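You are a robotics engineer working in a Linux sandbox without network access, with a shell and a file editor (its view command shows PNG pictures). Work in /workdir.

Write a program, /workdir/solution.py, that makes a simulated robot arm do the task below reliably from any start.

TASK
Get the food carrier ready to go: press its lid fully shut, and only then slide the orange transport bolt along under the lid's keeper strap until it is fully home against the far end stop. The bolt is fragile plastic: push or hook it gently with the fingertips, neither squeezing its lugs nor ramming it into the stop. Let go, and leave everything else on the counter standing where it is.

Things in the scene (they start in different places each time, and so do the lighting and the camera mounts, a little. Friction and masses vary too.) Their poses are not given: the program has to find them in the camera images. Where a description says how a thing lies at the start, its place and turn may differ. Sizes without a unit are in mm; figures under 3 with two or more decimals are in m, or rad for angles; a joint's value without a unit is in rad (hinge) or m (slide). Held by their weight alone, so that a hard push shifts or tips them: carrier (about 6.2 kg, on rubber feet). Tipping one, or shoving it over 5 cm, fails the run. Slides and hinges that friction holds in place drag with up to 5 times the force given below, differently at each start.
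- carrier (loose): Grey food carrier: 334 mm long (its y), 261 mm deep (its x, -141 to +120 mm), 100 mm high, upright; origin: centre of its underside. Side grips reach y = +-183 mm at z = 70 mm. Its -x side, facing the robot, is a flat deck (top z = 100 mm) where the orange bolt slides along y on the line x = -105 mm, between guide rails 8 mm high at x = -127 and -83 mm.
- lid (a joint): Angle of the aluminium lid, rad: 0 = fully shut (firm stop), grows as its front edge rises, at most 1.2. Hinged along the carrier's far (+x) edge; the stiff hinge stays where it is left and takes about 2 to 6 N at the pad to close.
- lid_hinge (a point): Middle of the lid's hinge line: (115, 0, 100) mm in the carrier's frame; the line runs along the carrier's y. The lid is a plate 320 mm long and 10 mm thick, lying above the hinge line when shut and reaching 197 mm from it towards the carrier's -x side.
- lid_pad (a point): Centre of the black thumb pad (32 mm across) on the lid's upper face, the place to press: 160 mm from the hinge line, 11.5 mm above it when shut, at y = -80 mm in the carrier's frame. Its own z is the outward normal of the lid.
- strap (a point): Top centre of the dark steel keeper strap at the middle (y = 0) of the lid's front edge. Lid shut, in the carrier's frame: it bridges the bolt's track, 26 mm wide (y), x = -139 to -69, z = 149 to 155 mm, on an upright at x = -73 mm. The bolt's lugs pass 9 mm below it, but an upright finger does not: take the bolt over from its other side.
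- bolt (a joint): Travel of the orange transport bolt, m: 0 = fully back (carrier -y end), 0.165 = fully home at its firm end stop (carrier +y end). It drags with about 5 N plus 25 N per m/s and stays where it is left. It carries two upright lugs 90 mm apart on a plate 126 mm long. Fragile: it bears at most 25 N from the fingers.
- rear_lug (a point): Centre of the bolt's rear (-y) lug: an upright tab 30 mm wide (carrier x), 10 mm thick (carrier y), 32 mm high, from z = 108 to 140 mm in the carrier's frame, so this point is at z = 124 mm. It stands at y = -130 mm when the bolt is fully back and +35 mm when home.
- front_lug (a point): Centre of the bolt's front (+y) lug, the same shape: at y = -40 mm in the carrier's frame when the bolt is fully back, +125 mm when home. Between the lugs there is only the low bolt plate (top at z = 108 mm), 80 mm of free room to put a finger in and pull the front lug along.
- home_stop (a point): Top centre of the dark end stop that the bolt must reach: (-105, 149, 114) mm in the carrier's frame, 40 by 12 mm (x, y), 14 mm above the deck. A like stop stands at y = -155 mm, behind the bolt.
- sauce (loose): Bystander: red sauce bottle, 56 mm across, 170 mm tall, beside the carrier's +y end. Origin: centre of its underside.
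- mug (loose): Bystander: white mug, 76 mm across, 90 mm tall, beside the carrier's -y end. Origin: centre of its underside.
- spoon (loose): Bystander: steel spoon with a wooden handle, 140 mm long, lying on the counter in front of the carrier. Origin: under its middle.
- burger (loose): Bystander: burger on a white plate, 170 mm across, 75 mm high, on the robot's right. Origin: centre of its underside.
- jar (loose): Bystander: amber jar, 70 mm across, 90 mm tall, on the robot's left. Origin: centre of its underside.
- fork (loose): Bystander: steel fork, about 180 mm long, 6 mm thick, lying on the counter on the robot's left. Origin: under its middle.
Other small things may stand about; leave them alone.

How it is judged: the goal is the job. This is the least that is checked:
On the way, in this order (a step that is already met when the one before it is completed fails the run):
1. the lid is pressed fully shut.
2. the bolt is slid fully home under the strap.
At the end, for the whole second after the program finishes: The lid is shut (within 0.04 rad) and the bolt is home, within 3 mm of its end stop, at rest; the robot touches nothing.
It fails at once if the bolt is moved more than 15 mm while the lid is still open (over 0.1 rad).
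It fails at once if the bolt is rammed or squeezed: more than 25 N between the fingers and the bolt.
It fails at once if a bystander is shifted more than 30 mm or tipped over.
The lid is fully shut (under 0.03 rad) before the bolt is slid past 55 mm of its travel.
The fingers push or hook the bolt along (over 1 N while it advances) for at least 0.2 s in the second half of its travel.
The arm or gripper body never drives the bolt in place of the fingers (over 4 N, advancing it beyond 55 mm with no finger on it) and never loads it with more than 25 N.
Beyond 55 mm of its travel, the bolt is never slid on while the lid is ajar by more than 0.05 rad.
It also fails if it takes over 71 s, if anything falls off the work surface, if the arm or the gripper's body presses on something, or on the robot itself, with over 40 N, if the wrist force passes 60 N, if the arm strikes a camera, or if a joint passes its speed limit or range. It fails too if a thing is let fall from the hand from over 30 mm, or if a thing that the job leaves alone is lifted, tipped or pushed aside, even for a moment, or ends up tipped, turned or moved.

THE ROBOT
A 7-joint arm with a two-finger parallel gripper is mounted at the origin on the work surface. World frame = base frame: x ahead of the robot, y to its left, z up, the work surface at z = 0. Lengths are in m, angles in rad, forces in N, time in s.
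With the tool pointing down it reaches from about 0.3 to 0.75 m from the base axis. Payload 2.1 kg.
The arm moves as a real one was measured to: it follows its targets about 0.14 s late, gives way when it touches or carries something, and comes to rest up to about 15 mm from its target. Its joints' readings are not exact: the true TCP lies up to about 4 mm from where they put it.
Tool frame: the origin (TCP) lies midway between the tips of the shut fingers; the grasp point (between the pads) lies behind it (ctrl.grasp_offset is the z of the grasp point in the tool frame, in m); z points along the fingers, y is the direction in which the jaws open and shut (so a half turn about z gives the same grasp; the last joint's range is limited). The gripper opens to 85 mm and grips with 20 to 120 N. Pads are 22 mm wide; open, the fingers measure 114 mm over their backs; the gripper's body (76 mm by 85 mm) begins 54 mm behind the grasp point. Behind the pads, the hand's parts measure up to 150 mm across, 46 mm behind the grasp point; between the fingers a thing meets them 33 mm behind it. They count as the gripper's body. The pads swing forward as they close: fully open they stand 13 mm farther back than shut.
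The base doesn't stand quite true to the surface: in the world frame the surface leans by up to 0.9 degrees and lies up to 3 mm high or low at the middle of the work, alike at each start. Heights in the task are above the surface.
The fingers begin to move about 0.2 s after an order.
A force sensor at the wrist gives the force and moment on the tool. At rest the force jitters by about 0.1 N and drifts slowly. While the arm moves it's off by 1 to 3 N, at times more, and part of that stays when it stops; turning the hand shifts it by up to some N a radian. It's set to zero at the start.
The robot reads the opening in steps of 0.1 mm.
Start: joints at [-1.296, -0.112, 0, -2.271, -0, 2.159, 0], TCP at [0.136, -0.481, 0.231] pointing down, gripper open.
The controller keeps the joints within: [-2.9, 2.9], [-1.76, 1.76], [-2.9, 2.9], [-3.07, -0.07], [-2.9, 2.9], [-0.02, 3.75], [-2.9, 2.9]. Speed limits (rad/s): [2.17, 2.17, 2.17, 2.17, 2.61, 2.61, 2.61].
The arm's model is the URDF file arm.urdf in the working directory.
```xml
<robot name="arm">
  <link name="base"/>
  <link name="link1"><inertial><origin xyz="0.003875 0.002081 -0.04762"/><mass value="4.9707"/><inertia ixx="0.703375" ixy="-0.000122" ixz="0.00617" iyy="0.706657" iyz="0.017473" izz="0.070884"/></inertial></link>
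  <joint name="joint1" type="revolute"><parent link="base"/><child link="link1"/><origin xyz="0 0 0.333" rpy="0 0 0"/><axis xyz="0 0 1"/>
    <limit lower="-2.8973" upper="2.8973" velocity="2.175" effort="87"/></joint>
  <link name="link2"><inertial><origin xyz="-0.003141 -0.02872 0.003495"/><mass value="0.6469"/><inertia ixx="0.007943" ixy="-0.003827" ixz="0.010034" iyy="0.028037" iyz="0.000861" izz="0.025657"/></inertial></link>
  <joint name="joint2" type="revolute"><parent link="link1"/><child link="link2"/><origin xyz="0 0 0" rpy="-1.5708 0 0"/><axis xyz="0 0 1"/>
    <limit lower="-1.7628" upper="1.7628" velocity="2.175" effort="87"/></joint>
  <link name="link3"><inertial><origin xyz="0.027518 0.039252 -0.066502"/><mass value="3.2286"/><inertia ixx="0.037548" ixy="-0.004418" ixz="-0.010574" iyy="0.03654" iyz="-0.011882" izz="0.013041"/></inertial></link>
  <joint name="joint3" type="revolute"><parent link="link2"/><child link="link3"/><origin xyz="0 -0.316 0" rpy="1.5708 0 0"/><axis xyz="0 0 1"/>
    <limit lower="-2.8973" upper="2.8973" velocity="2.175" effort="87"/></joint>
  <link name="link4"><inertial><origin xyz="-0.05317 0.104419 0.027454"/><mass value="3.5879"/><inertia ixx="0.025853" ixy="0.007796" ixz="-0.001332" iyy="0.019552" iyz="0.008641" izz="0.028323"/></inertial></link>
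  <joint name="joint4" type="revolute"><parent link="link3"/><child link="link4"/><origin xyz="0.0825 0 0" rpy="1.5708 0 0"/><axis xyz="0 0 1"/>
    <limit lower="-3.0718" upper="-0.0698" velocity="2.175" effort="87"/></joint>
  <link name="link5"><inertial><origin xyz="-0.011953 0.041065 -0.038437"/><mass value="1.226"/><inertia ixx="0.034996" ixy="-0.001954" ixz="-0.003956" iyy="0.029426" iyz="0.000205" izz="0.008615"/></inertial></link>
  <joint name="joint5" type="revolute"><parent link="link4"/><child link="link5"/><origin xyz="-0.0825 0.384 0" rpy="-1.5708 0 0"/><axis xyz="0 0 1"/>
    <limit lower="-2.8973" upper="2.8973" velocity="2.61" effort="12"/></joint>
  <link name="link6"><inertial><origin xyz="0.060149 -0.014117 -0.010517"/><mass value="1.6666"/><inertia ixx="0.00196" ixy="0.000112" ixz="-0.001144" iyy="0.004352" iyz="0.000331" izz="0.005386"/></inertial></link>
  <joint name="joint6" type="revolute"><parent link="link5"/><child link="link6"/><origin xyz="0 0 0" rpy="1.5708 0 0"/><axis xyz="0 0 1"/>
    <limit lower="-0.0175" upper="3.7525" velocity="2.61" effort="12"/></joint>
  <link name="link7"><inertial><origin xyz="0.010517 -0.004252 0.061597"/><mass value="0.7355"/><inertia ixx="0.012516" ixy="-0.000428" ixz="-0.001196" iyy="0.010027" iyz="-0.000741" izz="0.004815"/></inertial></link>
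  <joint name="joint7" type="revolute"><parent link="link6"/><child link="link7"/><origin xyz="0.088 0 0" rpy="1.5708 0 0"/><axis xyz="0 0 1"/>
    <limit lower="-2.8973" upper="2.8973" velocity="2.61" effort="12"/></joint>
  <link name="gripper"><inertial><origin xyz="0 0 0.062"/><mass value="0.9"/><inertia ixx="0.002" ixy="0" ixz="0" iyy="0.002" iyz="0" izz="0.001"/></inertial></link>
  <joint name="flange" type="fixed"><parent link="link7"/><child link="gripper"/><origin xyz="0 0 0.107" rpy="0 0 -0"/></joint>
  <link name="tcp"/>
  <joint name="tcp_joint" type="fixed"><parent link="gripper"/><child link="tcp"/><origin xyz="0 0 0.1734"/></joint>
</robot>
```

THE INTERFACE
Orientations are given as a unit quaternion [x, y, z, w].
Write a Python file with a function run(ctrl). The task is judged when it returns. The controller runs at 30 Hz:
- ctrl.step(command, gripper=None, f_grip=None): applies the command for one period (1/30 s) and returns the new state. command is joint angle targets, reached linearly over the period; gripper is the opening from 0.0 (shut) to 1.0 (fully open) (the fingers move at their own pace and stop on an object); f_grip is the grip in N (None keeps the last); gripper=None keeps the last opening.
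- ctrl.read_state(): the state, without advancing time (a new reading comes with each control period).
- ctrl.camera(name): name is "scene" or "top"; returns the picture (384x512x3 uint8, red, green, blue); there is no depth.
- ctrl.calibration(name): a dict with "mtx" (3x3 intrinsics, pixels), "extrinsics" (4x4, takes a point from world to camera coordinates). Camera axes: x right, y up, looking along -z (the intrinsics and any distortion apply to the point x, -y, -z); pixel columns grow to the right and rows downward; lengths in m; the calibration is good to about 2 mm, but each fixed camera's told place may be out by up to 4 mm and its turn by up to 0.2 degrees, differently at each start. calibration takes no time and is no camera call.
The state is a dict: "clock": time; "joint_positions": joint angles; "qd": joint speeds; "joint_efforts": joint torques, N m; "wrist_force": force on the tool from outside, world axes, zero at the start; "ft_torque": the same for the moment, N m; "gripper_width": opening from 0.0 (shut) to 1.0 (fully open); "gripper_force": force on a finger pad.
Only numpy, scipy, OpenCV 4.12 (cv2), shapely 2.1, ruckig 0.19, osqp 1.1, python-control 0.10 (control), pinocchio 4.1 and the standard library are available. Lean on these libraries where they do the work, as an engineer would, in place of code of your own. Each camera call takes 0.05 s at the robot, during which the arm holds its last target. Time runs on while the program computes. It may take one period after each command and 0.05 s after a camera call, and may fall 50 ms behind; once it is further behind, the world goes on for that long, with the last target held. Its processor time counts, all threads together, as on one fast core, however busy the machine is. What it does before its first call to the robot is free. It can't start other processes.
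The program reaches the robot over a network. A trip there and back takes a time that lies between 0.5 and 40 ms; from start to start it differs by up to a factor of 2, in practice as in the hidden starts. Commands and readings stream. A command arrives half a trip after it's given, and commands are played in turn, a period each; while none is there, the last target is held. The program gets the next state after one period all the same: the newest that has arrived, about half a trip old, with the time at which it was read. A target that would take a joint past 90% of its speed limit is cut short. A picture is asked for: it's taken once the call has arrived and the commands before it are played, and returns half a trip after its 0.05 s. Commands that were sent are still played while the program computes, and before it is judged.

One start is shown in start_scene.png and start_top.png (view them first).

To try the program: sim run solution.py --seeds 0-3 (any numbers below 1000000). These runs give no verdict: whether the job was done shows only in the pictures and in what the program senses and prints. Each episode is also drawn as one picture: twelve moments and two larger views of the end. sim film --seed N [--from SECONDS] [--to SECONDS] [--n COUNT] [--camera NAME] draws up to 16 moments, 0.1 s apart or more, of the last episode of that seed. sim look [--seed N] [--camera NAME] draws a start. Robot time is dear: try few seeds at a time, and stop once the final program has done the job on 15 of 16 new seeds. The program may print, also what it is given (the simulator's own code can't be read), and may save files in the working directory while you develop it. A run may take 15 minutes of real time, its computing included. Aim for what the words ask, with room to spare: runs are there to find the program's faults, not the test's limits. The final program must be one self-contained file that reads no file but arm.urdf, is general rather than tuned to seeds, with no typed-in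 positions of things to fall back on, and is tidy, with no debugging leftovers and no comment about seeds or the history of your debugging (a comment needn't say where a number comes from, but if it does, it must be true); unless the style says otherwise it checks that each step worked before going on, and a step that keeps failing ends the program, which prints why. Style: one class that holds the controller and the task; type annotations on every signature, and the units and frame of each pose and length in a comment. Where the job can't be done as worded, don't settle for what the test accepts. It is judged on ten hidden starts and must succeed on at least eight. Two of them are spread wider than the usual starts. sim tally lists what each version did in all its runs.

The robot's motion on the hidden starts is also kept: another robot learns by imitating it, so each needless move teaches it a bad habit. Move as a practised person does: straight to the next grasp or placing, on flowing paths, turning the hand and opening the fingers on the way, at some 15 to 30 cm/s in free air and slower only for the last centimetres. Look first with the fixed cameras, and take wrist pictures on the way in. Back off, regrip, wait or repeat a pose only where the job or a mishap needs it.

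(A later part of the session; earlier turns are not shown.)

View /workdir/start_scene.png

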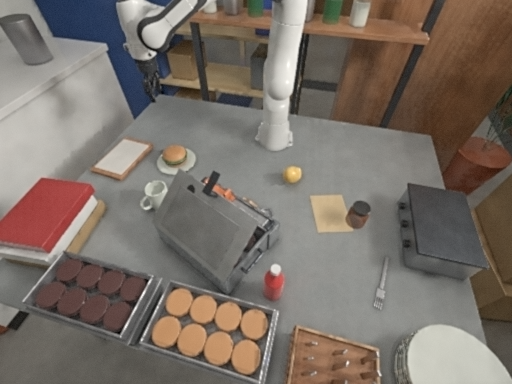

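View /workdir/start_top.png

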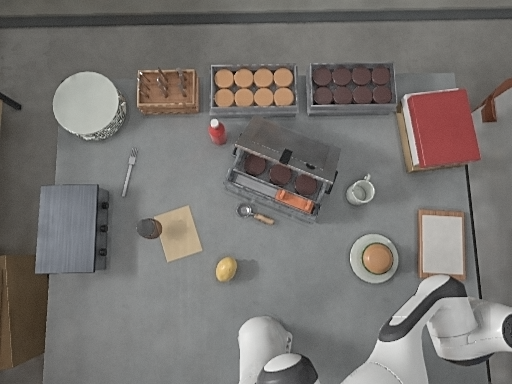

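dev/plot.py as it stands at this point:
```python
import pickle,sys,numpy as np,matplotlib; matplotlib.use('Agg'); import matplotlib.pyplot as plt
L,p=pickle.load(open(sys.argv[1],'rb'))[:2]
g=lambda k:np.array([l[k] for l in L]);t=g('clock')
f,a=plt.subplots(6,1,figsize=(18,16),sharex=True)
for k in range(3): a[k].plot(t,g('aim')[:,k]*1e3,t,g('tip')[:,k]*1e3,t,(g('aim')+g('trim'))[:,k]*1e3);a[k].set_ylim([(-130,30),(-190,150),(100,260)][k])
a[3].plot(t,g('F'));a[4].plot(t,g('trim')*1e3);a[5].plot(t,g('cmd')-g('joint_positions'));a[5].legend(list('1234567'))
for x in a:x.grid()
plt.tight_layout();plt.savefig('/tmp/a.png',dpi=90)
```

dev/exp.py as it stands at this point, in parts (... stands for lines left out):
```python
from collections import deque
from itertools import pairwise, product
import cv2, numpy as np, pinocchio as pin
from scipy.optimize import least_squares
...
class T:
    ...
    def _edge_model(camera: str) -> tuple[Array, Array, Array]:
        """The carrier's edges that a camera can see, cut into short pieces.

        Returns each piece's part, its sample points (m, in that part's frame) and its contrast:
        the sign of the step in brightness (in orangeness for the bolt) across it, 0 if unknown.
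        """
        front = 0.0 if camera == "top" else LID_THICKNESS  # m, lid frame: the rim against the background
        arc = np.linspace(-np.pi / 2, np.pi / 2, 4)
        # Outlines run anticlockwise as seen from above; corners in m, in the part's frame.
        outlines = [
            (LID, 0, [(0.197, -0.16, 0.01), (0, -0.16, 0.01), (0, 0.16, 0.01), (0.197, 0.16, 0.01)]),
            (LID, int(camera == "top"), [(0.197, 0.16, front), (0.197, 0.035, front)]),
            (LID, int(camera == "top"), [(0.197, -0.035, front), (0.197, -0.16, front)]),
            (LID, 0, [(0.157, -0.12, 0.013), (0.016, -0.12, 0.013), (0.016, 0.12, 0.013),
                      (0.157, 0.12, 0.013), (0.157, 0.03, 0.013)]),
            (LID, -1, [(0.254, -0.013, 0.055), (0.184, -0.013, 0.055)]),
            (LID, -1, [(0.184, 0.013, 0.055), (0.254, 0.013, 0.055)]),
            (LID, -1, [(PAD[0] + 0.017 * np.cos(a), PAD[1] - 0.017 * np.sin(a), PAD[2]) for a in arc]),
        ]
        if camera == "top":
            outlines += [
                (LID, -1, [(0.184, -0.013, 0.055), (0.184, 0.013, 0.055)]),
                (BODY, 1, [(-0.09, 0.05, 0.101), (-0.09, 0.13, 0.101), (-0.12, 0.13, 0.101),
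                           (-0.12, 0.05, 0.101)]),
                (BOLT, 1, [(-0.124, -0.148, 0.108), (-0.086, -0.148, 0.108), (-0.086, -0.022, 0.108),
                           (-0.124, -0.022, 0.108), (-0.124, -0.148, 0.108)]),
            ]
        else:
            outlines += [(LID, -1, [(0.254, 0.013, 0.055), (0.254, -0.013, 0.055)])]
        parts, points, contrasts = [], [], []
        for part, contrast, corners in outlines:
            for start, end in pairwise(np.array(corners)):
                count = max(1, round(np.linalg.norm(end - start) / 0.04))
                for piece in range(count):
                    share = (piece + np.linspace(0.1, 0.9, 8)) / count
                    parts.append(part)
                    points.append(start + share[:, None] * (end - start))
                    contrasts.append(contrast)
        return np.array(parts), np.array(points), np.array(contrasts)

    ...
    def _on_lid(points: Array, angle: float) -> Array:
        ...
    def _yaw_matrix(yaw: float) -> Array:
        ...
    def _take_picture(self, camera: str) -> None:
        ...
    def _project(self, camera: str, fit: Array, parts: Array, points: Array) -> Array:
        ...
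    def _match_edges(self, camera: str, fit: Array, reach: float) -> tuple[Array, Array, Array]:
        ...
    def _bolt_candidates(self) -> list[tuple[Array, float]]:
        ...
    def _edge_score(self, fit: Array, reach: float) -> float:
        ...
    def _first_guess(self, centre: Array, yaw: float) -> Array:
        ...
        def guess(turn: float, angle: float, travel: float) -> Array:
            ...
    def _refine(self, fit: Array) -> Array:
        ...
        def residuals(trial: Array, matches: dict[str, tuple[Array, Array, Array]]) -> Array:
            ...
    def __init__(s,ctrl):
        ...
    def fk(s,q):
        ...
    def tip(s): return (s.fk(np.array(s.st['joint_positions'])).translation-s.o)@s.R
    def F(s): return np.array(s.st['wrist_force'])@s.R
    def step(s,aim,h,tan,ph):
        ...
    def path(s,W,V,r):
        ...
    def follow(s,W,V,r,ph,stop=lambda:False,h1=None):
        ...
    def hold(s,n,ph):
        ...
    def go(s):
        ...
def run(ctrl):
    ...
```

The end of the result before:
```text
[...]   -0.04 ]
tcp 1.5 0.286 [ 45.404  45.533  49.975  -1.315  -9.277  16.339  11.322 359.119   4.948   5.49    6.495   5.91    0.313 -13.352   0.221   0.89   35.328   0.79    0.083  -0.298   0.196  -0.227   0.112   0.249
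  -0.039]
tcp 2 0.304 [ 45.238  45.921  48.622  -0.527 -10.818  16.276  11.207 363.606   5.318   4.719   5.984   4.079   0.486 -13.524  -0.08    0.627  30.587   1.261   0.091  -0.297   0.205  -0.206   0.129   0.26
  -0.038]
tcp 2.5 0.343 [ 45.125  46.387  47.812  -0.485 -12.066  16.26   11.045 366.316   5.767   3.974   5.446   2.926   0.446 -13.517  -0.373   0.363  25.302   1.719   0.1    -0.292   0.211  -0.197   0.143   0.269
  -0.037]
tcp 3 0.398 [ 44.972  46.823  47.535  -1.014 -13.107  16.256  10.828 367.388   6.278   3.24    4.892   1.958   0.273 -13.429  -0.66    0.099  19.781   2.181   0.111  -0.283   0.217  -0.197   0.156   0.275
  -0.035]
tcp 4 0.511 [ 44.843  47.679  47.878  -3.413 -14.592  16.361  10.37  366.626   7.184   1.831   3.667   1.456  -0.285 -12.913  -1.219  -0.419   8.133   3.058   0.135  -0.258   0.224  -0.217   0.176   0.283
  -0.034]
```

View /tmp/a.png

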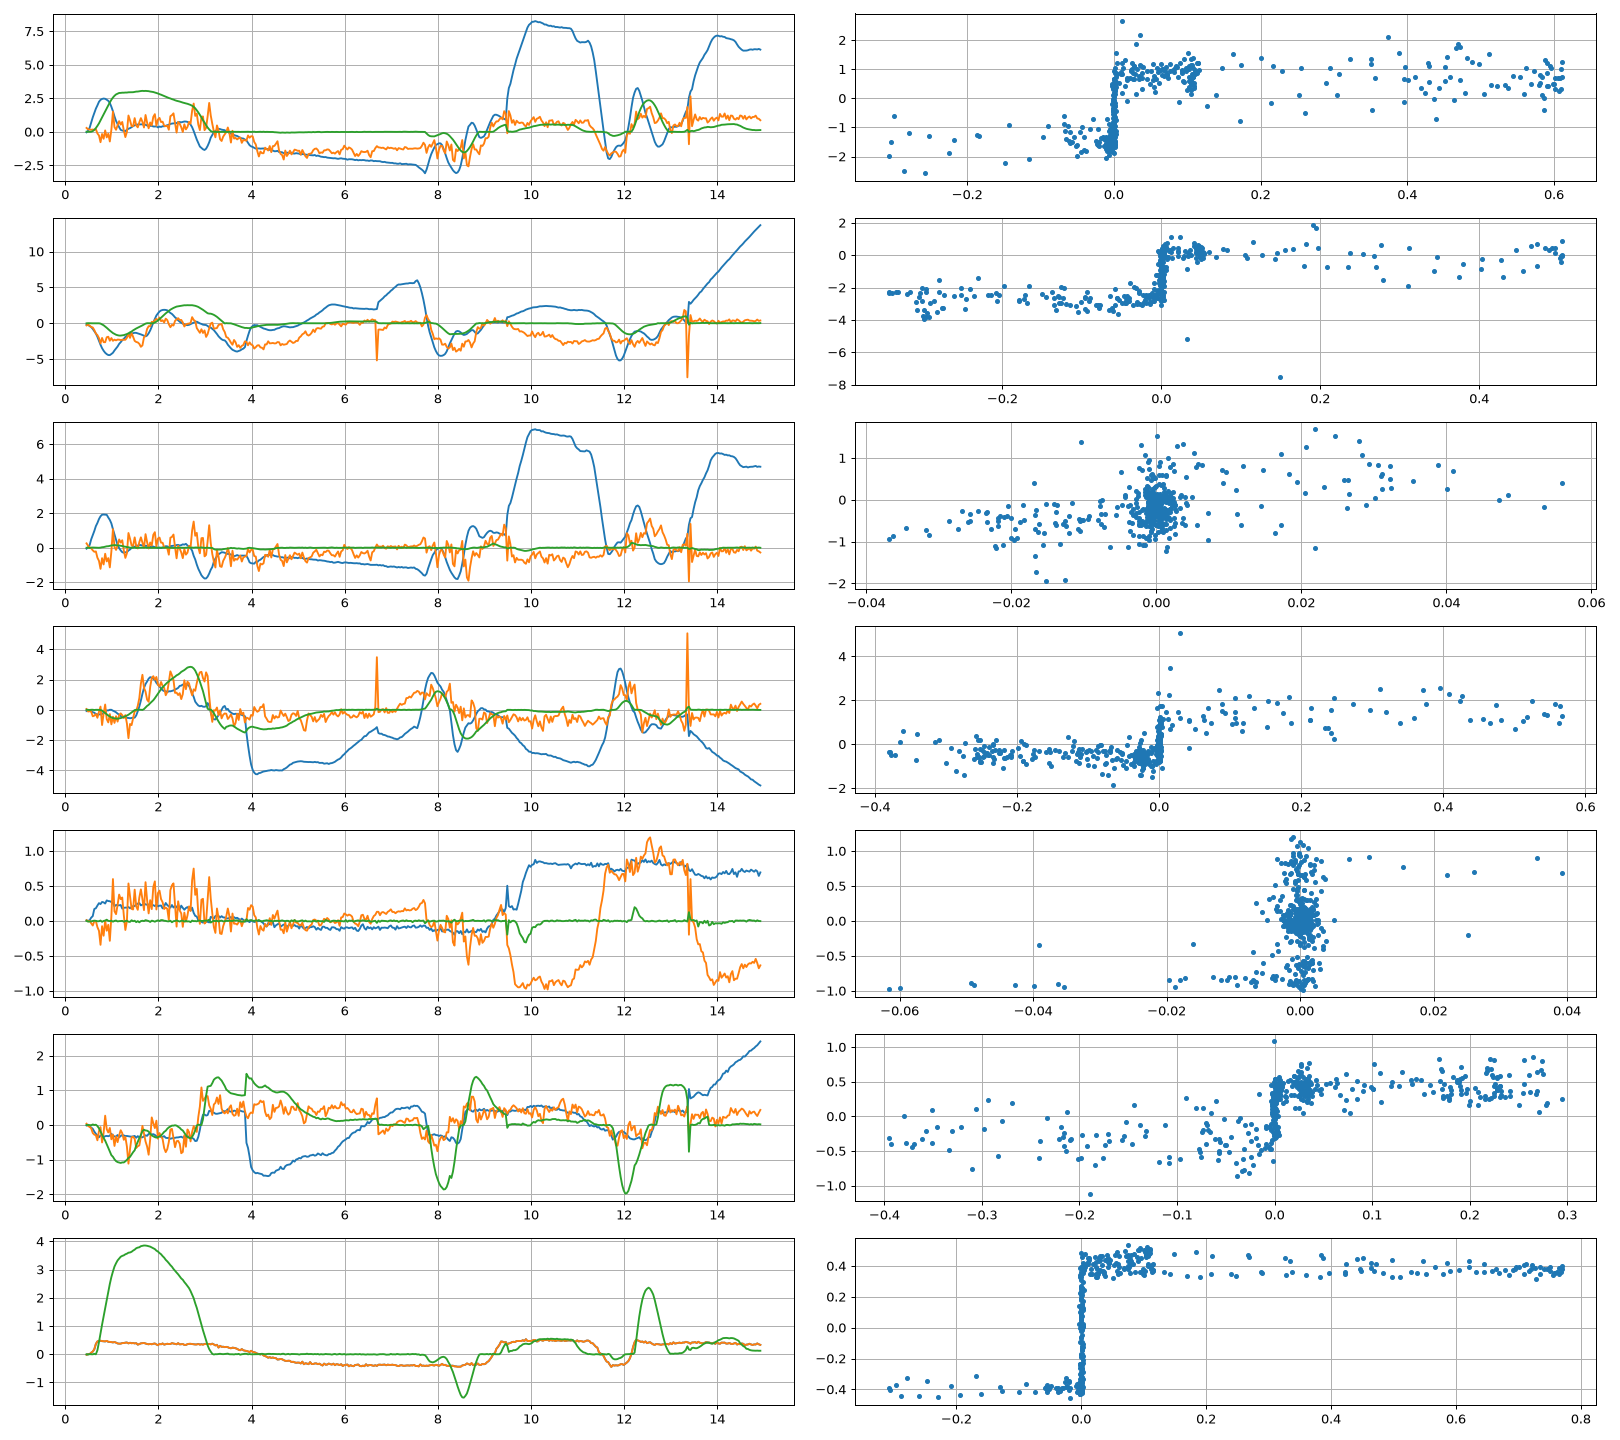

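```bash
cd /workdir; cat > dev/head.txt <<'E'
"""Presses a food carrier's lid shut, then slides its transport bolt home under the keeper strap.

An edge model of the carrier is fitted to both fixed cameras. The shut fingers then press the
lid's pad along its arc, push the bolt's rear lug up to the strap, hop over the strap and push
the front lug to the end stop. Both stops are confirmed by touch.

Frames:
  world    the robot's base frame
  carrier  origin under its centre, x towards the hinge, y along the bolt's travel, z up
  lid      origin mid-hinge, x towards the lid's front edge, y as the carrier's, z its outward normal
  bolt     the carrier frame, carried along by the bolt's travel
"""

from collections import deque
from collections.abc import Callable, Iterator
from itertools import pairwise, product
from typing import Any

import cv2
import numpy as np
import pinocchio as pin
from scipy.interpolate import BSpline, make_interp_spline
from scipy.optimize import least_squares

Array = np.ndarray

# The carrier.
BODY, LID, BOLT = range(3)  # its parts
HINGE = np.array([0.115, 0.0, 0.1])  # m, carrier frame
PAD = np.array([0.16, -0.08, 0.0115])  # m, lid frame
LID_EDGE = np.array([0.197, 0.0, 0.01])  # m, lid frame: upper rim of the front edge
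BOLT_CENTRE = np.array([-0.105, -0.085, 0.112])  # m, bolt frame
BOLT_SIZE = np.array([0.036, 0.126])  # m, along the bolt frame's x and y
BOLT_HOME = 0.165  # m of travel
REAR_LUG_BACK, FRONT_LUG_BACK = -0.135, -0.045  # m, bolt frame y of the faces to push
STRAP_SIDE = 0.013  # m, carrier frame y: the strap spans this much to either side

# Looking.
CAMERAS = ("top", "scene")
CLEAR_EDGE = 0.15  # step in log brightness or orangeness that counts in full as an edge
GOOD_FIT = 0.58  # least edge score of a fit that is believed
EDGE_SPREAD, SHIFT_SPREAD = 0.5, 1.0  # px: scatter of an edge, error of a camera's calibration
HEIGHT_SPREAD = 0.003  # m, world z: uncertainty of the counter's height

# The arm's own servo and friction, fitted to its joint efforts. It is a soft spring and damper
# at each joint plus one at the flange (three linear axes, then three angular ones).
PERIOD = 1 / 30  # s
JOINT_STIFFNESS = np.diag([40.0, 30, 50, 25, 35, 25, 10])  # N m/rad
JOINT_DAMPING = np.diag([4.0, 6, 5, 5, 3, 2, 1])  # N m s/rad
FLANGE_STIFFNESS = np.diag([400.0, 400, 400, 15, 15, 15])  # N/m, N m/rad
FLANGE_DAMPING = np.diag([37.0, 37, 37, 2, 2, 2])  # N s/m, N m s/rad
JOINT_FRICTION = np.array([1.1, 1.4, 0.6, 1.0, 0.9, 0.4, 0.4])  # N m
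JOINT_BIAS = np.array([-0.3, -1.2, 0.0, 0.5, 0.0, 0.0, 0.0])  # N m
READING_LAG = 1.5  # periods from a command to the reading that shows it

# Moving and touching.
FINGER_SIDE = 0.011  # m, tool frame x: from the TCP to the side of the shut pads, which pushes
TIP_OFFSET = np.array([0.005, 0.0, 0.0])  # m, carrier axes: from the tip's rim on the pad to the TCP
PUSH_HEIGHT = 0.124  # m, carrier frame z of the TCP at the lugs
HOP_HEIGHT = 0.182  # m, carrier frame z of the TCP over the strap
HANDOVER = 0.108  # m of travel at which the fingers change lugs, with like room on both sides of the strap
GRIP = 30.0  # N
AIR_SPEED, TOUCH_SPEED, PUSH_SPEED = 0.28, 0.06, 0.09  # m/s
ACCELERATION = 0.6  # m/s^2
STOP_WINDOW = 0.01  # m along a push: how far from its expected place a stop may be met
TOUCH_FORCE, BUMP_FORCE = 3.0, 12.0  # N
LID_FORCE_CAP, BOLT_FORCE_CAP = 45.0, 22.0  # N
ATTEMPTS = 3


class CarrierTask:
    """Holds the controller and does the job. A step that does not work raises RuntimeError."""

    def __init__(self, ctrl: Any) -> None:
        self.ctrl = ctrl
        self.model = pin.buildModelFromUrdf("arm.urdf")
        self.data = self.model.createData()
        self.tcp, self.flange = self.model.getFrameId("tcp"), self.model.getFrameId("gripper")
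        self.edges = {camera: self._edge_model(camera) for camera in CAMERAS}
        self.views: dict[str, dict[str, Array]] = {}

        self.fit: Array | None = None  # latest result of _locate_carrier
        self.origin = np.zeros(3)  # m, world frame: the carrier's origin
        self.axes = np.eye(3)  # rotation from carrier to world axes
        self.lid_angle = 0.0  # rad
        self.travel = 0.0  # m along carrier y: the bolt's travel

        self.state = ctrl.read_state()
        self.joints = np.array(self.state["joint_positions"])  # rad: the posture aimed at
        self.joint_speeds = np.zeros(7)  # rad/s, as aimed at
        start = self._tcp_pose(self.joints)  # m, world frame
        self.lookout = start.translation.copy()  # m, world frame: TCP out of the cameras' way
        self.aims = deque([self.lookout] * 4, maxlen=4)  # m, world frame: latest TCP aims, newest first
        self.heading = np.arctan2(start.rotation[1, 0], start.rotation[0, 0])  # rad, world: tool x
        self.speed = 0.0  # m/s along the path
        self.drive = np.zeros(7)  # N m: smoothed torque against inertia and friction
        self.trim = np.zeros(3)  # m, world axes: learnt offset that keeps the TCP on its path
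        self.load = np.zeros(3)  # N, carrier axes: force that the fingers are made to exert
        self.idle_forces = deque([np.array(self.state["wrist_force"])], maxlen=15)  # N, world axes

    # ------------------------------------------------------------------ the job

    def run(self) -> None:
        """Does the job; after a mishap, looks again and goes on from what it sees."""
        for attempt in range(1, ATTEMPTS + 1):
            try:
                self._locate_carrier()
                self._shut_lid()
                if self.travel < HANDOVER - 0.008:
                    self._push_rear_lug()
                self._push_front_lug()
                self._let_go()
                print("Done: the lid is shut and the bolt is home.")
                return
            except RuntimeError as mishap:
                print(f"Attempt {attempt} failed: {mishap}.")
                self._back_away(clear_view=attempt < ATTEMPTS)
        print(f"Giving up after {ATTEMPTS} attempts; the job is not done.")

    def _shut_lid(self) -> None:
        """Swings in over the lid's front edge and presses the pad down to the lid's firm stop."""
        angles = np.linspace(self.lid_angle + 0.1, -0.2, 40)  # rad
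        arc = np.array([self._on_lid(PAD, angle) for angle in angles]) + TIP_OFFSET  # m, carrier frame
        normal = np.array([np.sin(angles[0]), 0.0, np.cos(angles[0])])  # carrier axes
        poised = arc[0] + 0.05 * normal  # m, carrier frame
        way_in = self._aim() - poised  # m, carrier axes
        crest = poised + 0.2 * way_in  # m, carrier frame
        crest[2] = max(crest[2], self._on_lid(LID_EDGE, self.lid_angle)[2] + 0.07)
        self._glide([crest, poised, arc[0]], TOUCH_SPEED, self._working_heading())

        _, shortfall = self._push(arc, PAD[0] * angles[0], LID_FORCE_CAP, creep=0.025, firm=8.0)
        if abs(shortfall) > STOP_WINDOW:
            raise RuntimeError(f"the press ended {shortfall * 1000:.0f} mm above where the lid is shut")
        self.lid_angle = 0.0
        self.origin += self.axes[:, 2] * shortfall

    def _push_rear_lug(self) -> None:
        """Swings round behind the rear lug and pushes it until the fingers are near the strap."""
        x, y, z = self._aim()  # m, carrier frame
        contact = REAR_LUG_BACK + self.travel - FINGER_SIDE  # m, carrier frame y of the TCP
        gap = 0.014  # m along carrier y, from the start of the push to the lug
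        track = self._track(contact - gap)  # m, carrier frame
        wide = contact - 0.036  # m, carrier frame y of the turn
        self._glide([(x, y - 0.004, z + 0.028), (x, wide, PUSH_HEIGHT + 0.008),
                     (BOLT_CENTRE[0], wide, PUSH_HEIGHT), track[0]], TOUCH_SPEED)

        goal = gap + HANDOVER - self.travel  # m along the track
        touched, shortfall = self._push(track, goal, BOLT_FORCE_CAP, creep=0.025, firm=None)
        if touched is None:
            raise RuntimeError("the fingers did not meet the rear lug")
        if shortfall > 0.006:
            raise RuntimeError(f"the bolt jammed {shortfall * 1000:.0f} mm short of the change of lugs")
        self.travel = HANDOVER - shortfall

    def _push_front_lug(self) -> None:
        """Hops over the strap, comes down between it and the front lug, and pushes the bolt home."""
        x, y, _ = self._aim()  # m, carrier frame
        contact = FRONT_LUG_BACK + self.travel - FINGER_SIDE  # m, carrier frame y of the TCP
        down = max(contact - 0.016, (contact + STRAP_SIDE + FINGER_SIDE) / 2)  # m, carrier frame y
        track = self._track(down + 0.007)  # m, carrier frame
        self._glide([(x, y - 0.008, HOP_HEIGHT), (BOLT_CENTRE[0], down, HOP_HEIGHT),
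                     (BOLT_CENTRE[0], down, PUSH_HEIGHT), track[0]], 0.04)

        goal = FRONT_LUG_BACK + BOLT_HOME - FINGER_SIDE - track[0, 1]  # m along the track
        _, shortfall = self._push(track, goal, BOLT_FORCE_CAP, creep=0.015, firm=3.0)
        if abs(shortfall) > STOP_WINDOW:
            raise RuntimeError(f"the push ended {shortfall * 1000:.0f} mm short of where the bolt is home")
        self.travel = BOLT_HOME

    def _let_go(self) -> None:
        """Draws the fingers back from the lug and up, clear of the carrier."""
        x, y, z = self._aim()  # m, carrier frame
        self._glide([(x, y - 0.012, z + 0.008), (x, y - 0.012, HOP_HEIGHT + 0.01)], 0.0)

    def _back_away(self, clear_view: bool) -> None:
        """Rises clear of the carrier and, if asked to, gives the cameras a free view of it."""
        if self.fit is None:
            return
        self._unload()
        x, y, z = self._aim()  # m, carrier frame
        top = max(z + 0.03, self._on_lid(LID_EDGE, self.lid_angle)[2] + 0.12)  # m, carrier frame z
        way = [(x, y - 0.004, (z + top) / 2), (x, y - 0.004, top)]  # m, carrier frame
        if clear_view:
            way.append((self.lookout - self.origin) @ self.axes)
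        self._glide(way, 0.0, guarded=False)

    @staticmethod
    def _track(start: float) -> Array:
        """The TCP's line along the bolt's track (m, carrier frame) from y = start (m) on."""
        return np.linspace((BOLT_CENTRE[0], start, PUSH_HEIGHT), (BOLT_CENTRE[0], start + 0.2, PUSH_HEIGHT), 5)

    def _working_heading(self) -> float:
        """World heading (rad) of tool x along the track, whichever way round the last joint allows."""
        heading = self.fit[3] - np.pi / 2
        far_end = self.origin + self.axes @ (BOLT_CENTRE + [0, 0.2, 0])  # m, world frame
        last_joint = np.arctan2(far_end[1], far_end[0]) - heading  # rad, at its largest
        return heading if last_joint < self.model.upperPositionLimit[6] - 0.3 else heading + np.pi

    # ------------------------------------------------------------------ moving

    def _glide(self, way: list[Any], end_speed: float, heading: float | None = None, guarded: bool = True) -> None:
        """Flies a smooth curve through free air and leaves it at end_speed (m/s).

        The curve rounds the corners of way (m, carrier frame) and ends at its last point. The
        hand turns to heading (rad, world) early on. If guarded, a bump ends the move.
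        """
        corners = np.array([self._aim(), *way])  # m, carrier frame
        knots = np.r_[0, 0, np.linspace(0, 1, len(corners) - 1), 1, 1]
        path, length = self._by_length(BSpline(knots, corners, 2)(np.linspace(0, 1, 200)))
        marks = np.linspace(0, length, 200)  # m along the path
        bends = np.linalg.norm(path(marks, 2), axis=1)  # 1/m
        limits = np.minimum(AIR_SPEED, np.sqrt(ACCELERATION / (bends + 1e-6)))  # m/s
        limits[-1] = max(end_speed, 0.01)
        reserve = 2 * ACCELERATION * marks
        limits = np.sqrt(np.minimum.accumulate((limits**2 + reserve)[::-1])[::-1] - reserve)

        first_heading = self.heading
        turn = 0.0 if heading is None else heading - first_heading  # rad
        done = 0.0  # m along the path
        while done + self.speed * PERIOD < length:
            allowed = np.interp(done + self.speed * PERIOD, marks, limits)  # m/s
            self.speed = min(self.speed + ACCELERATION * PERIOD, allowed)
            done = min(done + self.speed * PERIOD, length)
            share = min(done / (0.8 * length), 1.0)
            self._step(path(done), path(done, 1), first_heading + turn * share**2 * (3 - 2 * share), steer=True)
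            if guarded and np.linalg.norm(self._force()) > BUMP_FORCE:
                raise RuntimeError("the hand bumped into something on its way")
            self.idle_forces.append(np.array(self.state["wrist_force"]))
        if end_speed == 0:
            self.speed = 0.0
            for _ in range(6):
                self._step(path(length), np.zeros(3), self.heading, steer=False)

    def _push(self, points: Array, goal: float, cap: float, creep: float,
              firm: float | None) -> tuple[float | None, float]:
        """Pushes along points (m, carrier frame) to goal (m along them) with at most cap (N).

        The last stretch is done at creep (m/s). If firm is given, a stop is expected near the
        goal, and the push goes on until the fingers stand still under firm (N) more than the drag.
        Returns where the fingers first touched (m along the points; None if they did not) and how
        far short of the goal they ended (m).
        """
        path, _ = self._by_length(points)
        slow_from = goal if firm is None else goal - STOP_WINDOW  # m along the path
        last = goal if firm is None else goal + STOP_WINDOW + 0.002  # m along the path
        aimed = (self._aim() - path(0.0)) @ path(0.0, 1)  # m along the path
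        places, forces = deque(maxlen=8), deque(maxlen=8)  # m along the path, N
        sliding_forces = deque([0.0], maxlen=12)  # N
        touched, load, strained = None, 0.0, 0
        for _ in range(round(8 / PERIOD)):
            ahead = path(aimed, 1)  # unit vector, carrier axes
            place = aimed + (self._tip() - path(aimed)) @ ahead  # m along the path
            places.append(place)
            forces.append(-self._force() @ ahead)
            recent = list(forces)[-3:]
            force = np.mean(recent)  # N
            if touched is None and len(recent) == 3 and min(recent) > TOUCH_FORCE:
                touched = places[-3]
            still = len(places) == places.maxlen and place - places[0] < 0.0006
            if len(places) > 3 and place - places[-4] > 0.0008:
                sliding_forces.append(force)
            strained = strained + 1 if still and force > cap - 1.5 else 0
            seated = firm is not None and still and place > slow_from and (
                force > min(np.median(sliding_forces) + firm, cap - 1.5))
            if seated or place >= last or strained > 20:
                self._unload()
                return touched, goal - place

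            braking = max(slow_from - place - 0.15 * self.speed, 0.0)  # m left to slow down in
            wanted = min(PUSH_SPEED if touched is not None else max(self.speed, 0.04),
                         np.sqrt(creep**2 + ACCELERATION * braking / 2),
                         max(0.02 * (cap - 2 - force), 0.012), 0.012 * (cap - force))  # m/s
            self.speed = min(self.speed + ACCELERATION * PERIOD / 2, wanted)
            # The soft arm pushes by trailing its aim. That stretch is traded for an equal load
            # straight ahead, so that the fingers neither tilt nor drag sideways.
            traded = 4 * PERIOD * self._path_error() @ self.axes @ ahead  # m along the path
            load += traded / self._compliance(ahead)
            aimed += self.speed * PERIOD - traded
            self.load = load * ahead
            self._step(path(aimed), ahead, self.heading, steer=touched is None)
        raise RuntimeError("a push did not come to an end")

    def _unload(self) -> None:
        """Takes the force off the fingers where they stand."""
        self.speed = 0.0
        aim, tip = self._aim(), self._tip()  # m, carrier frame
        load = self.load.copy()  # N, carrier axes
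        for share in (0.7, 0.35, 0.1, 0.0):
            self.load = share * load
            self._step(tip + share * (aim - tip), np.zeros(3), self.heading, steer=False)

    def _step(self, aim: Array, ahead: Array, heading: float, steer: bool) -> None:
        """Commands one period: the TCP at aim (m, carrier frame), moving along the unit vector ahead.

        The tool points down with its x at heading (rad, world). The command leads the posture by
        the torque that the arm needs. With steer, errors across the path are trimmed away.
        """
        ahead = self.axes @ ahead  # world axes
        if steer:
            error = self._path_error()  # m, world axes
            self.trim = np.clip(self.trim + 2 * PERIOD * (error - ahead * (error @ ahead)), -0.012, 0.012)
        self.aims.appendleft(self.origin + self.axes @ aim)
        self.joints = self._posture(self.aims[0] + self.trim, heading)
        tcp, flange = self._jacobian(self.tcp), self._jacobian(self.flange)
        speeds = self._joint_motion(tcp, np.r_[self.speed * ahead, 0, 0, (heading - self.heading) / PERIOD])
        inertial = pin.crba(self.model, self.data, self.joints) @ (speeds - self.joint_speeds) / PERIOD
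        self.drive += 0.5 * (inertial + JOINT_FRICTION * np.tanh(speeds / 0.02) + JOINT_BIAS - self.drive)
        self.joint_speeds, self.heading = speeds, heading

        damping = JOINT_DAMPING + flange.T @ FLANGE_DAMPING @ flange
        torque = self.drive + damping @ speeds + tcp[:3].T @ self.axes @ self.load  # N m
        command = self.joints + np.linalg.solve(self._stiffness(), torque)  # rad
        command = np.clip(command, self.model.lowerPositionLimit + 0.03, self.model.upperPositionLimit - 0.03)
        self.state = self.ctrl.step(command, gripper=0.0, f_grip=GRIP)

    @staticmethod
    def _by_length(points: Array) -> tuple[BSpline, float]:
        """A spline through points (m, any frame) as a function of its length, and that length (m)."""
        lengths = np.r_[0, np.cumsum(np.linalg.norm(np.diff(points, axis=0), axis=1))]
        return make_interp_spline(lengths, points), lengths[-1]

    # ------------------------------------------------------------------ the arm

    def _tcp_pose(self, joints: Array) -> pin.SE3:
        """The TCP's pose (m, world frame) at these joint angles (rad)."""
        pin.framesForwardKinematics(self.model, self.data, joints)
        return self.data.oMf[self.tcp].copy()

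    def _jacobian(self, frame: int, joints: Array | None = None) -> Array:
        """A frame's Jacobian in world axes, at joints (rad) or else the posture aimed at."""
        joints = self.joints if joints is None else joints
        return pin.computeFrameJacobian(self.model, self.data, joints, frame, pin.LOCAL_WORLD_ALIGNED)

    @staticmethod
    def _joint_motion(jacobian: Array, twist: Array) -> Array:
        """Joint motion (rad) for a tool motion (m and rad, world axes), the elbow staying upright."""
        moving = jacobian * [1, 1, 0, 1, 1, 1, 1]
        return moving.T @ np.linalg.solve(moving @ moving.T + 1e-4 * np.eye(6), twist)

    def _posture(self, position: Array, heading: float) -> Array:
        """Joint angles (rad) for the TCP at position (m, world frame), tool x at heading (rad, world)."""
        rotation = self._yaw_matrix(heading) @ np.diag([1.0, -1.0, -1.0])
        joints = self.joints
        for _ in range(3):
            pose = self._tcp_pose(joints)  # m, world frame
            error = np.r_[position - pose.translation, pin.log3(rotation @ pose.rotation.T)]
            joints = joints + self._joint_motion(self._jacobian(self.tcp, joints), error)
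        return joints

    def _stiffness(self) -> Array:
        """The servo's stiffness in joint space (N m/rad) at the posture aimed at."""
        flange = self._jacobian(self.flange)
        return JOINT_STIFFNESS + flange.T @ FLANGE_STIFFNESS @ flange

    def _compliance(self, direction: Array) -> float:
        """How far the TCP gives way (m/N) along a unit vector in carrier axes."""
        lever = self._jacobian(self.tcp)[:3].T @ self.axes @ direction
        return lever @ np.linalg.solve(self._stiffness(), lever)

    def _aim(self) -> Array:
        """Where the TCP is aimed (m, carrier frame)."""
        return (self.aims[0] - self.origin) @ self.axes

    def _tip(self) -> Array:
        """Where the joint readings put the TCP (m, carrier frame)."""
        return (self._tcp_pose(np.array(self.state["joint_positions"])).translation - self.origin) @ self.axes

    def _path_error(self) -> Array:
        """From the TCP to where it was aimed when its reading was taken (m, world axes)."""
        return (self.aims[1] + self.aims[2]) / 2 - self.origin - self.axes @ self._tip()

    def _force(self) -> Array:
        """The force on the fingers (N, carrier axes), less what the sensor last read in free air."""
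        return (self.state["wrist_force"] - np.median(self.idle_forces, axis=0)) @ self.axes

E
cat > dev/tail.txt <<'E'

    def _guesses(self) -> Iterator[Array]:
        """Rough fits, the likeliest first: the last pose of the carrier, then one per orange patch."""
        if self.fit is not None:
            guess = self.fit.copy()
            for index, values in ((4, np.arange(0, 1.21, 0.03)), (5, np.arange(0, BOLT_HOME + 0.003, 0.003))):
                trials = np.tile(guess, (len(values), 1))
                trials[:, index] = values
                guess = max(trials, key=lambda fit: self._edge_score(fit, 1.0))
            yield guess
        for centre, yaw in self._bolt_candidates():
            yield self._first_guess(centre, yaw)

    def _locate_carrier(self) -> None:
        """Fits the carrier to fresh pictures from both cameras.

        A fit holds the carrier's origin (m, world frame), its yaw and the lid's angle (rad), the
        bolt's travel (m) and, for each camera, a shift (px) that takes up its calibration error.
        """
        for camera in CAMERAS:
            self._take_picture(camera)
        for guess in self._guesses():
            fit = self._refine(guess)
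            if self._edge_score(fit, 0.5) > GOOD_FIT:
                self.fit = fit
                self.origin, self.axes = fit[:3].copy(), self._yaw_matrix(fit[3])
                self.lid_angle, self.travel = max(fit[4], 0.0), fit[5]
                return
        raise RuntimeError("the carrier was not found in the pictures")


def run(ctrl: Any) -> None:
    """Entry point: gets the carrier ready to go."""
    CarrierTask(ctrl).run()
E
sed -i 's/else LID_THICKNESS /else LID_EDGE[2] /' dev/percep.txt
cat dev/head.txt dev/percep.txt dev/tail.txt > solution.py
cat > dev/model.py <<'E'
"""Offline stand-in: identified arm + crude lid/bolt contact."""
import sys,numpy as np,pinocchio as pin,pickle
sys.path.insert(0,'/workdir'); import solution as S
np.set_printoptions(precision=3,suppress=True,linewidth=200)
class Fake:
    def __init__(s,r,**kw):
        s.r=r;s.m=pin.buildModelFromUrdf('/workdir/arm.urdf');s.d=s.m.createData();s.m.gravity.linear[:]=0
        s.m.armature[:]=.03
        s.q=np.array([-1.296,-.112,0,-2.271,0,2.159,0.]);s.v=np.zeros(7);s.z=np.zeros(7);s.t=0;s.cmds=[s.q.copy()]*5
        s.o=np.array([r.uniform(.49,.65),r.uniform(-.2,.24),0]);s.yaw=r.uniform(-.7,.4);s.a=r.uniform(.25,.95);s.b=r.uniform(0,.04)
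        s.drag=r.uniform(4,19);s.ldrag=r.uniform(2,30);s.lag=r.uniform(.5,2.2);s.err=r.normal(0,.0025,3).clip(-.006,.006)
        s.fc=S.JOINT_FRICTION*r.uniform(.8,1.2,7);s.bias=S.JOINT_BIAS*r.uniform(.7,1.3,7)
        s.__dict__.update(kw);s.R=S.CarrierTask._yaw_matrix(s.yaw)
        s.F=np.zeros(3);s.fb=np.zeros(3);s.anch={};s.log=[];s.pk=0;s.pw=0;s.clear={};s.fh=[];s.tcp=s.m.getFrameId('tcp');s.fl=s.m.getFrameId('gripper');s.vhit=None;s.q7=0
        s.fit=np.r_[s.o+s.err,s.yaw+r.normal(0,.005),s.a+r.normal(0,.015),s.b+r.normal(0,.0015),0,0,0,0];s.a0=s.a;s.vmax=0
    def read_state(s):
        s.fb+=-.03*s.fb+s.r.normal(0,.2,3)*(np.abs(s.v).max()>.01)
        return dict(clock=s.t,joint_positions=s.q+s.r.normal(0,3e-5,7),qd=s.v.copy(),wrist_force=s.F+s.fb+s.r.normal(0,.1+.6*min(1,np.abs(s.v).max()/.05),3))
    def con(s,k,pen,n,p,v):
        if pen<=0: s.anch.pop(k,None);return 0,np.zeros(3)
        N=max(0,2e4*pen-40*(v@n));e=s.anch.get(k,np.zeros(3))+v*s.h;e-=n*(e@n);f=-1e4*e-20*(v-n*(v@n));nf=np.linalg.norm(f)
        if nf>N: f*=N/nf;e=-f/1e4
        s.anch[k]=e;return N,N*n+f
    def box(s,k,p,lo,hi):
        d=np.linalg.norm(np.maximum(0,np.maximum(np.array(lo)-[.0145,.011,.04]-p,p-np.array(hi)-[.0145,.011,0])));s.clear[k]=min(s.clear.get(k,1),d)
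    def step(s,c,gripper=None,f_grip=None):
        s.vmax=max(s.vmax,(np.abs(c-s.cmds[-1])*30/2.17).max());s.cmds.append(np.array(c));n=40;h=s.h=1/30/n;m,d=s.m,s.d
        for i in range(n):
            x=len(s.cmds)-2+(i+1)/n-s.lag;k=int(x);cq=s.cmds[k]+(x-k)*(s.cmds[k+1]-s.cmds[k])
            if i%4==0:
                Jf=pin.computeFrameJacobian(m,d,s.q,s.fl,pin.LOCAL_WORLD_ALIGNED);J=pin.computeFrameJacobian(m,d,s.q,s.tcp,pin.LOCAL_WORLD_ALIGNED)[:3]
                K=S.JOINT_STIFFNESS+Jf.T@S.FLANGE_STIFFNESS@Jf;D=S.JOINT_DAMPING+Jf.T@S.FLANGE_DAMPING@Jf
            pin.framesForwardKinematics(m,d,s.q);p=(d.oMf[s.tcp].translation-s.o)@s.R;v=(J@s.v)@s.R;F=np.zeros(3);fb=0
            nn=np.array([np.sin(s.a),0,np.cos(s.a)]);u=np.array([-np.cos(s.a),0,np.sin(s.a)]);rel=p-[.007,0,0]-S.HINGE
            if abs(p[1])<.17 and 0<rel@u<.197 and rel@nn>0:
                N,f=s.con('l',.0115-rel@nn,nn,p,v+nn*getattr(s,'lv',0));F+=f;s.lv=max(0,N-s.ldrag)/25 if s.a>0 else 0;s.a=max(0,s.a-s.lv*h/.16)
                if N>0:s.padd=np.hypot(rel@u-.16,p[1]+.08)
            for k,y in(('r',-.135),('f',-.045)):
                pen=p[1]+.011-y-s.b
                if abs(p[0]+.105)<.025 and p[2]<.14 and pen<.005:
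                    N,f=s.con(k,pen,np.array([0,-1.,0]),p,v-[0,getattr(s,'bv',0),0]);F+=f;fb+=np.linalg.norm(f)
                    if N>0:
                        s.bv=max(0,N-s.drag)/25 if s.b<.165 else 0;s.b=min(.165,s.b+s.bv*h)
                        if s.b>=.165 and s.vhit is None:s.vhit=v[1]
            s.fh.append(fb);s.F=s.R@F;s.pw=max(s.pw,np.linalg.norm(F))
            s.z=np.clip(s.z+s.v*h*np.array([3000,3000,3000,3000,500,500,200]),-s.fc,s.fc)
            s.v=s.v+h*pin.aba(m,d,s.q,s.v,K@(cq-s.q)-D@s.v-s.z-s.bias+J.T@s.F);s.q=s.q+h*s.v
        s.pk=max(s.pk,np.mean(s.fh[-48:]));s.t+=1/30;s.q7=max(s.q7,abs(s.q[6]))
        if s.a<.02:
            s.box('strap',p,(-.139,-.013,.149),(-.069,.013,.155));s.box('stop',p,(-.125,-.161,.1),(-.085,-.149,.114))
            for y in(-.135,-.045):
                if p[2]>.138 or abs(p[0]+.105)>.02: s.box('lug',p,(-.12,y+s.b,.1),(-.09,y+s.b+.01,.14))
        elif s.a==s.a0 and (rel@u>.19 or p[1]<-.13):
            for uu in (.12,.16,.18,.197):
                e=S.CarrierTask._on_lid(np.array([uu,0,.01]),s.a);s.box('edge',p,(e[0],-.16,e[2]-.01),(e[0],.16,e[2]))
        st=s.read_state();T=s.task
        s.log.append(dict(st,cmd=np.array(c),aim=T._aim(),trim=T.trim.copy(),tip=(s.m and p),F=s.F@s.R,speed=np.linalg.norm(v)));return st
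def episode(seed,**kw):
    f=Fake(np.random.default_rng(seed),**kw);T=S.CarrierTask(f);f.task=T
    def loc():
        fit=f.fit.copy()
        if T.fit is not None: fit[4:6]=f.a,f.b
        T.fit=fit;T.origin=fit[:3].copy();T.axes=T._yaw_matrix(fit[3]);T.lid_angle=max(fit[4],0);T.travel=fit[5]
    T._locate_carrier=loc
    import io,contextlib;o=io.StringIO()
    with contextlib.redirect_stdout(o):T.run()
    txt=o.getvalue().replace('Done: the lid is shut and the bolt is home.\n','ok').replace('\n',' ')
    return f,f"{seed:3d} t{f.t:5.1f} a0 {f.a0:.2f} drag {f.drag:4.1f}/{f.ldrag:4.1f} lag {f.lag:.1f} lid {f.a:.3f} bolt {f.b*1e3:.1f} pk {f.pk:.1f} wr {f.pw:.0f} vhit {(f.vhit or 0)*1e3:.0f} pad {f.padd*1e3:.0f} q7 {f.q7:.2f} cv {f.vmax:.2f} "+' '.join(f'{k} {v*1e3:.0f}' for k,v in f.clear.items())+' '+txt
def one(s): return episode(s)[1]
if __name__=='__main__':
    a,b=map(int,sys.argv[1:3])
    if a==b: f,t=episode(a,**eval(sys.argv[3]) if len(sys.argv)>3 else {});print(t);pickle.dump((f.log,0),open('/tmp/log.pkl','wb'))
    else:
        from multiprocessing import Pool
        for t in Pool(4).map(one,range(a,b)):print(t)
E
export OMP_NUM_THREADS=1; time python dev/model.py 0 16; python dev/model.py 0 0; python dev/plot.py /tmp/log.pkl
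```

View /tmp/a.png

```text
  0 t 14.6 a0 0.26 drag 17.7/19.0 lag 1.7 lid 0.000 bolt 165.0 pk 20.1 wr 30 vhit 15 pad 5 q7 2.35 cv 0.70 edge 67 strap 10 stop 10 lug 2 ok
  1 t 16.2 a0 0.91 drag 10.3/25.2 lag 1.2 lid 0.000 bolt 165.0 pk 15.7 wr 36 vhit 15 pad 6 q7 1.04 cv 0.74 edge 65 strap 10 stop 8 lug 0 ok
  2 t 14.2 a0 0.31 drag 14.9/ 7.3 lag 0.6 lid 0.000 bolt 165.0 pk 18.3 wr 19 vhit 15 pad 2 q7 1.42 cv 0.46 edge 68 strap 13 stop 10 lug 0 ok
  3 t 13.7 a0 0.66 drag 10.5/15.4 lag 0.8 lid 0.000 bolt 165.0 pk 13.8 wr 24 vhit 15 pad 7 q7 1.37 cv 0.56 edge 56 strap 6 stop 10 lug 0 ok
  4 t 14.0 a0 0.31 drag  9.6/24.5 lag 0.8 lid 0.000 bolt 165.0 pk 12.8 wr 35 vhit 15 pad 3 q7 1.38 cv 0.61 edge 55 strap 9 stop 10 lug 3 ok
  5 t 14.1 a0 0.45 drag  9.8/13.4 lag 0.6 lid 0.000 bolt 165.0 pk 12.6 wr 22 vhit 16 pad 6 q7 2.18 cv 0.53 edge 56 strap 8 stop 9 lug 0 ok
  6 t 13.9 a0 0.51 drag 13.5/20.9 lag 1.1 lid 0.000 bolt 165.0 pk 17.5 wr 31 vhit 15 pad 4 q7 2.04 cv 0.67 edge 55 strap 9 stop 9 lug 2 ok
  7 t 14.5 a0 0.41 drag 17.1/ 2.1 lag 1.9 lid 0.000 bolt 165.0 pk 20.5 wr 22 vhit 16 pad 4 q7 1.98 cv 0.46 edge 50 strap 11 stop 10 lug 2 ok
  8 t 14.7 a0 0.80 drag  9.9/14.3 lag 1.1 lid 0.000 bolt 165.0 pk 13.3 wr 25 vhit 16 pad 5 q7 2.58 cv 0.60 edge 66 strap 8 stop 9 lug 1 ok
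  9 t 16.6 a0 0.79 drag 17.7/26.1 lag 2.1 lid 0.000 bolt 165.0 pk 21.9 wr 36 vhit 15 pad 7 q7 1.69 cv 0.56 edge 42 strap 10 stop 11 lug 3 ok
 10 t 14.0 a0 0.35 drag  6.0/21.3 lag 1.9 lid 0.000 bolt 165.0 pk 10.6 wr 32 vhit 15 pad 4 q7 1.32 cv 0.60 edge 54 strap 12 stop 10 lug 3 ok
 11 t 14.5 a0 0.27 drag 17.9/ 4.0 lag 0.7 lid 0.000 bolt 165.0 pk 21.5 wr 22 vhit 15 pad 4 q7 1.94 cv 0.50 edge 66 strap 10 stop 9 lug 0 ok
 12 t 13.9 a0 0.38 drag  7.5/20.8 lag 0.7 lid 0.000 bolt 165.0 pk 11.8 wr 30 vhit 15 pad 1 q7 1.04 cv 0.66 edge 71 strap 9 stop 8 lug 3 ok
 13 t 15.9 a0 0.43 drag 18.2/19.2 lag 0.5 lid 0.000 bolt 165.0 pk 22.1 wr 29 vhit 15 pad 2 q7 1.87 cv 0.57 edge 55 strap 12 stop 9 lug 0 ok
 14 t 16.1 a0 0.85 drag 12.2/23.3 lag 1.7 lid 0.000 bolt 165.0 pk 16.0 wr 34 vhit 15 pad 4 q7 1.62 cv 0.66 edge 48 strap 11 stop 9 lug 4 ok
 15 t 13.8 a0 0.28 drag  6.2/22.1 lag 1.1 lid 0.000 bolt 165.0 pk 9.5 wr 33 vhit 15 pad 3 q7 2.40 cv 0.67 edge 68 strap 10 stop 9 lug 2 ok
  0 t 14.6 a0 0.26 drag 17.7/19.0 lag 1.7 lid 0.000 bolt 165.0 pk 20.1 wr 30 vhit 15 pad 5 q7 2.35 cv 0.70 edge 67 strap 10 stop 10 lug 2 ok

real	0m4.940s
user	0m15.825s
sys	0m0.259s
```

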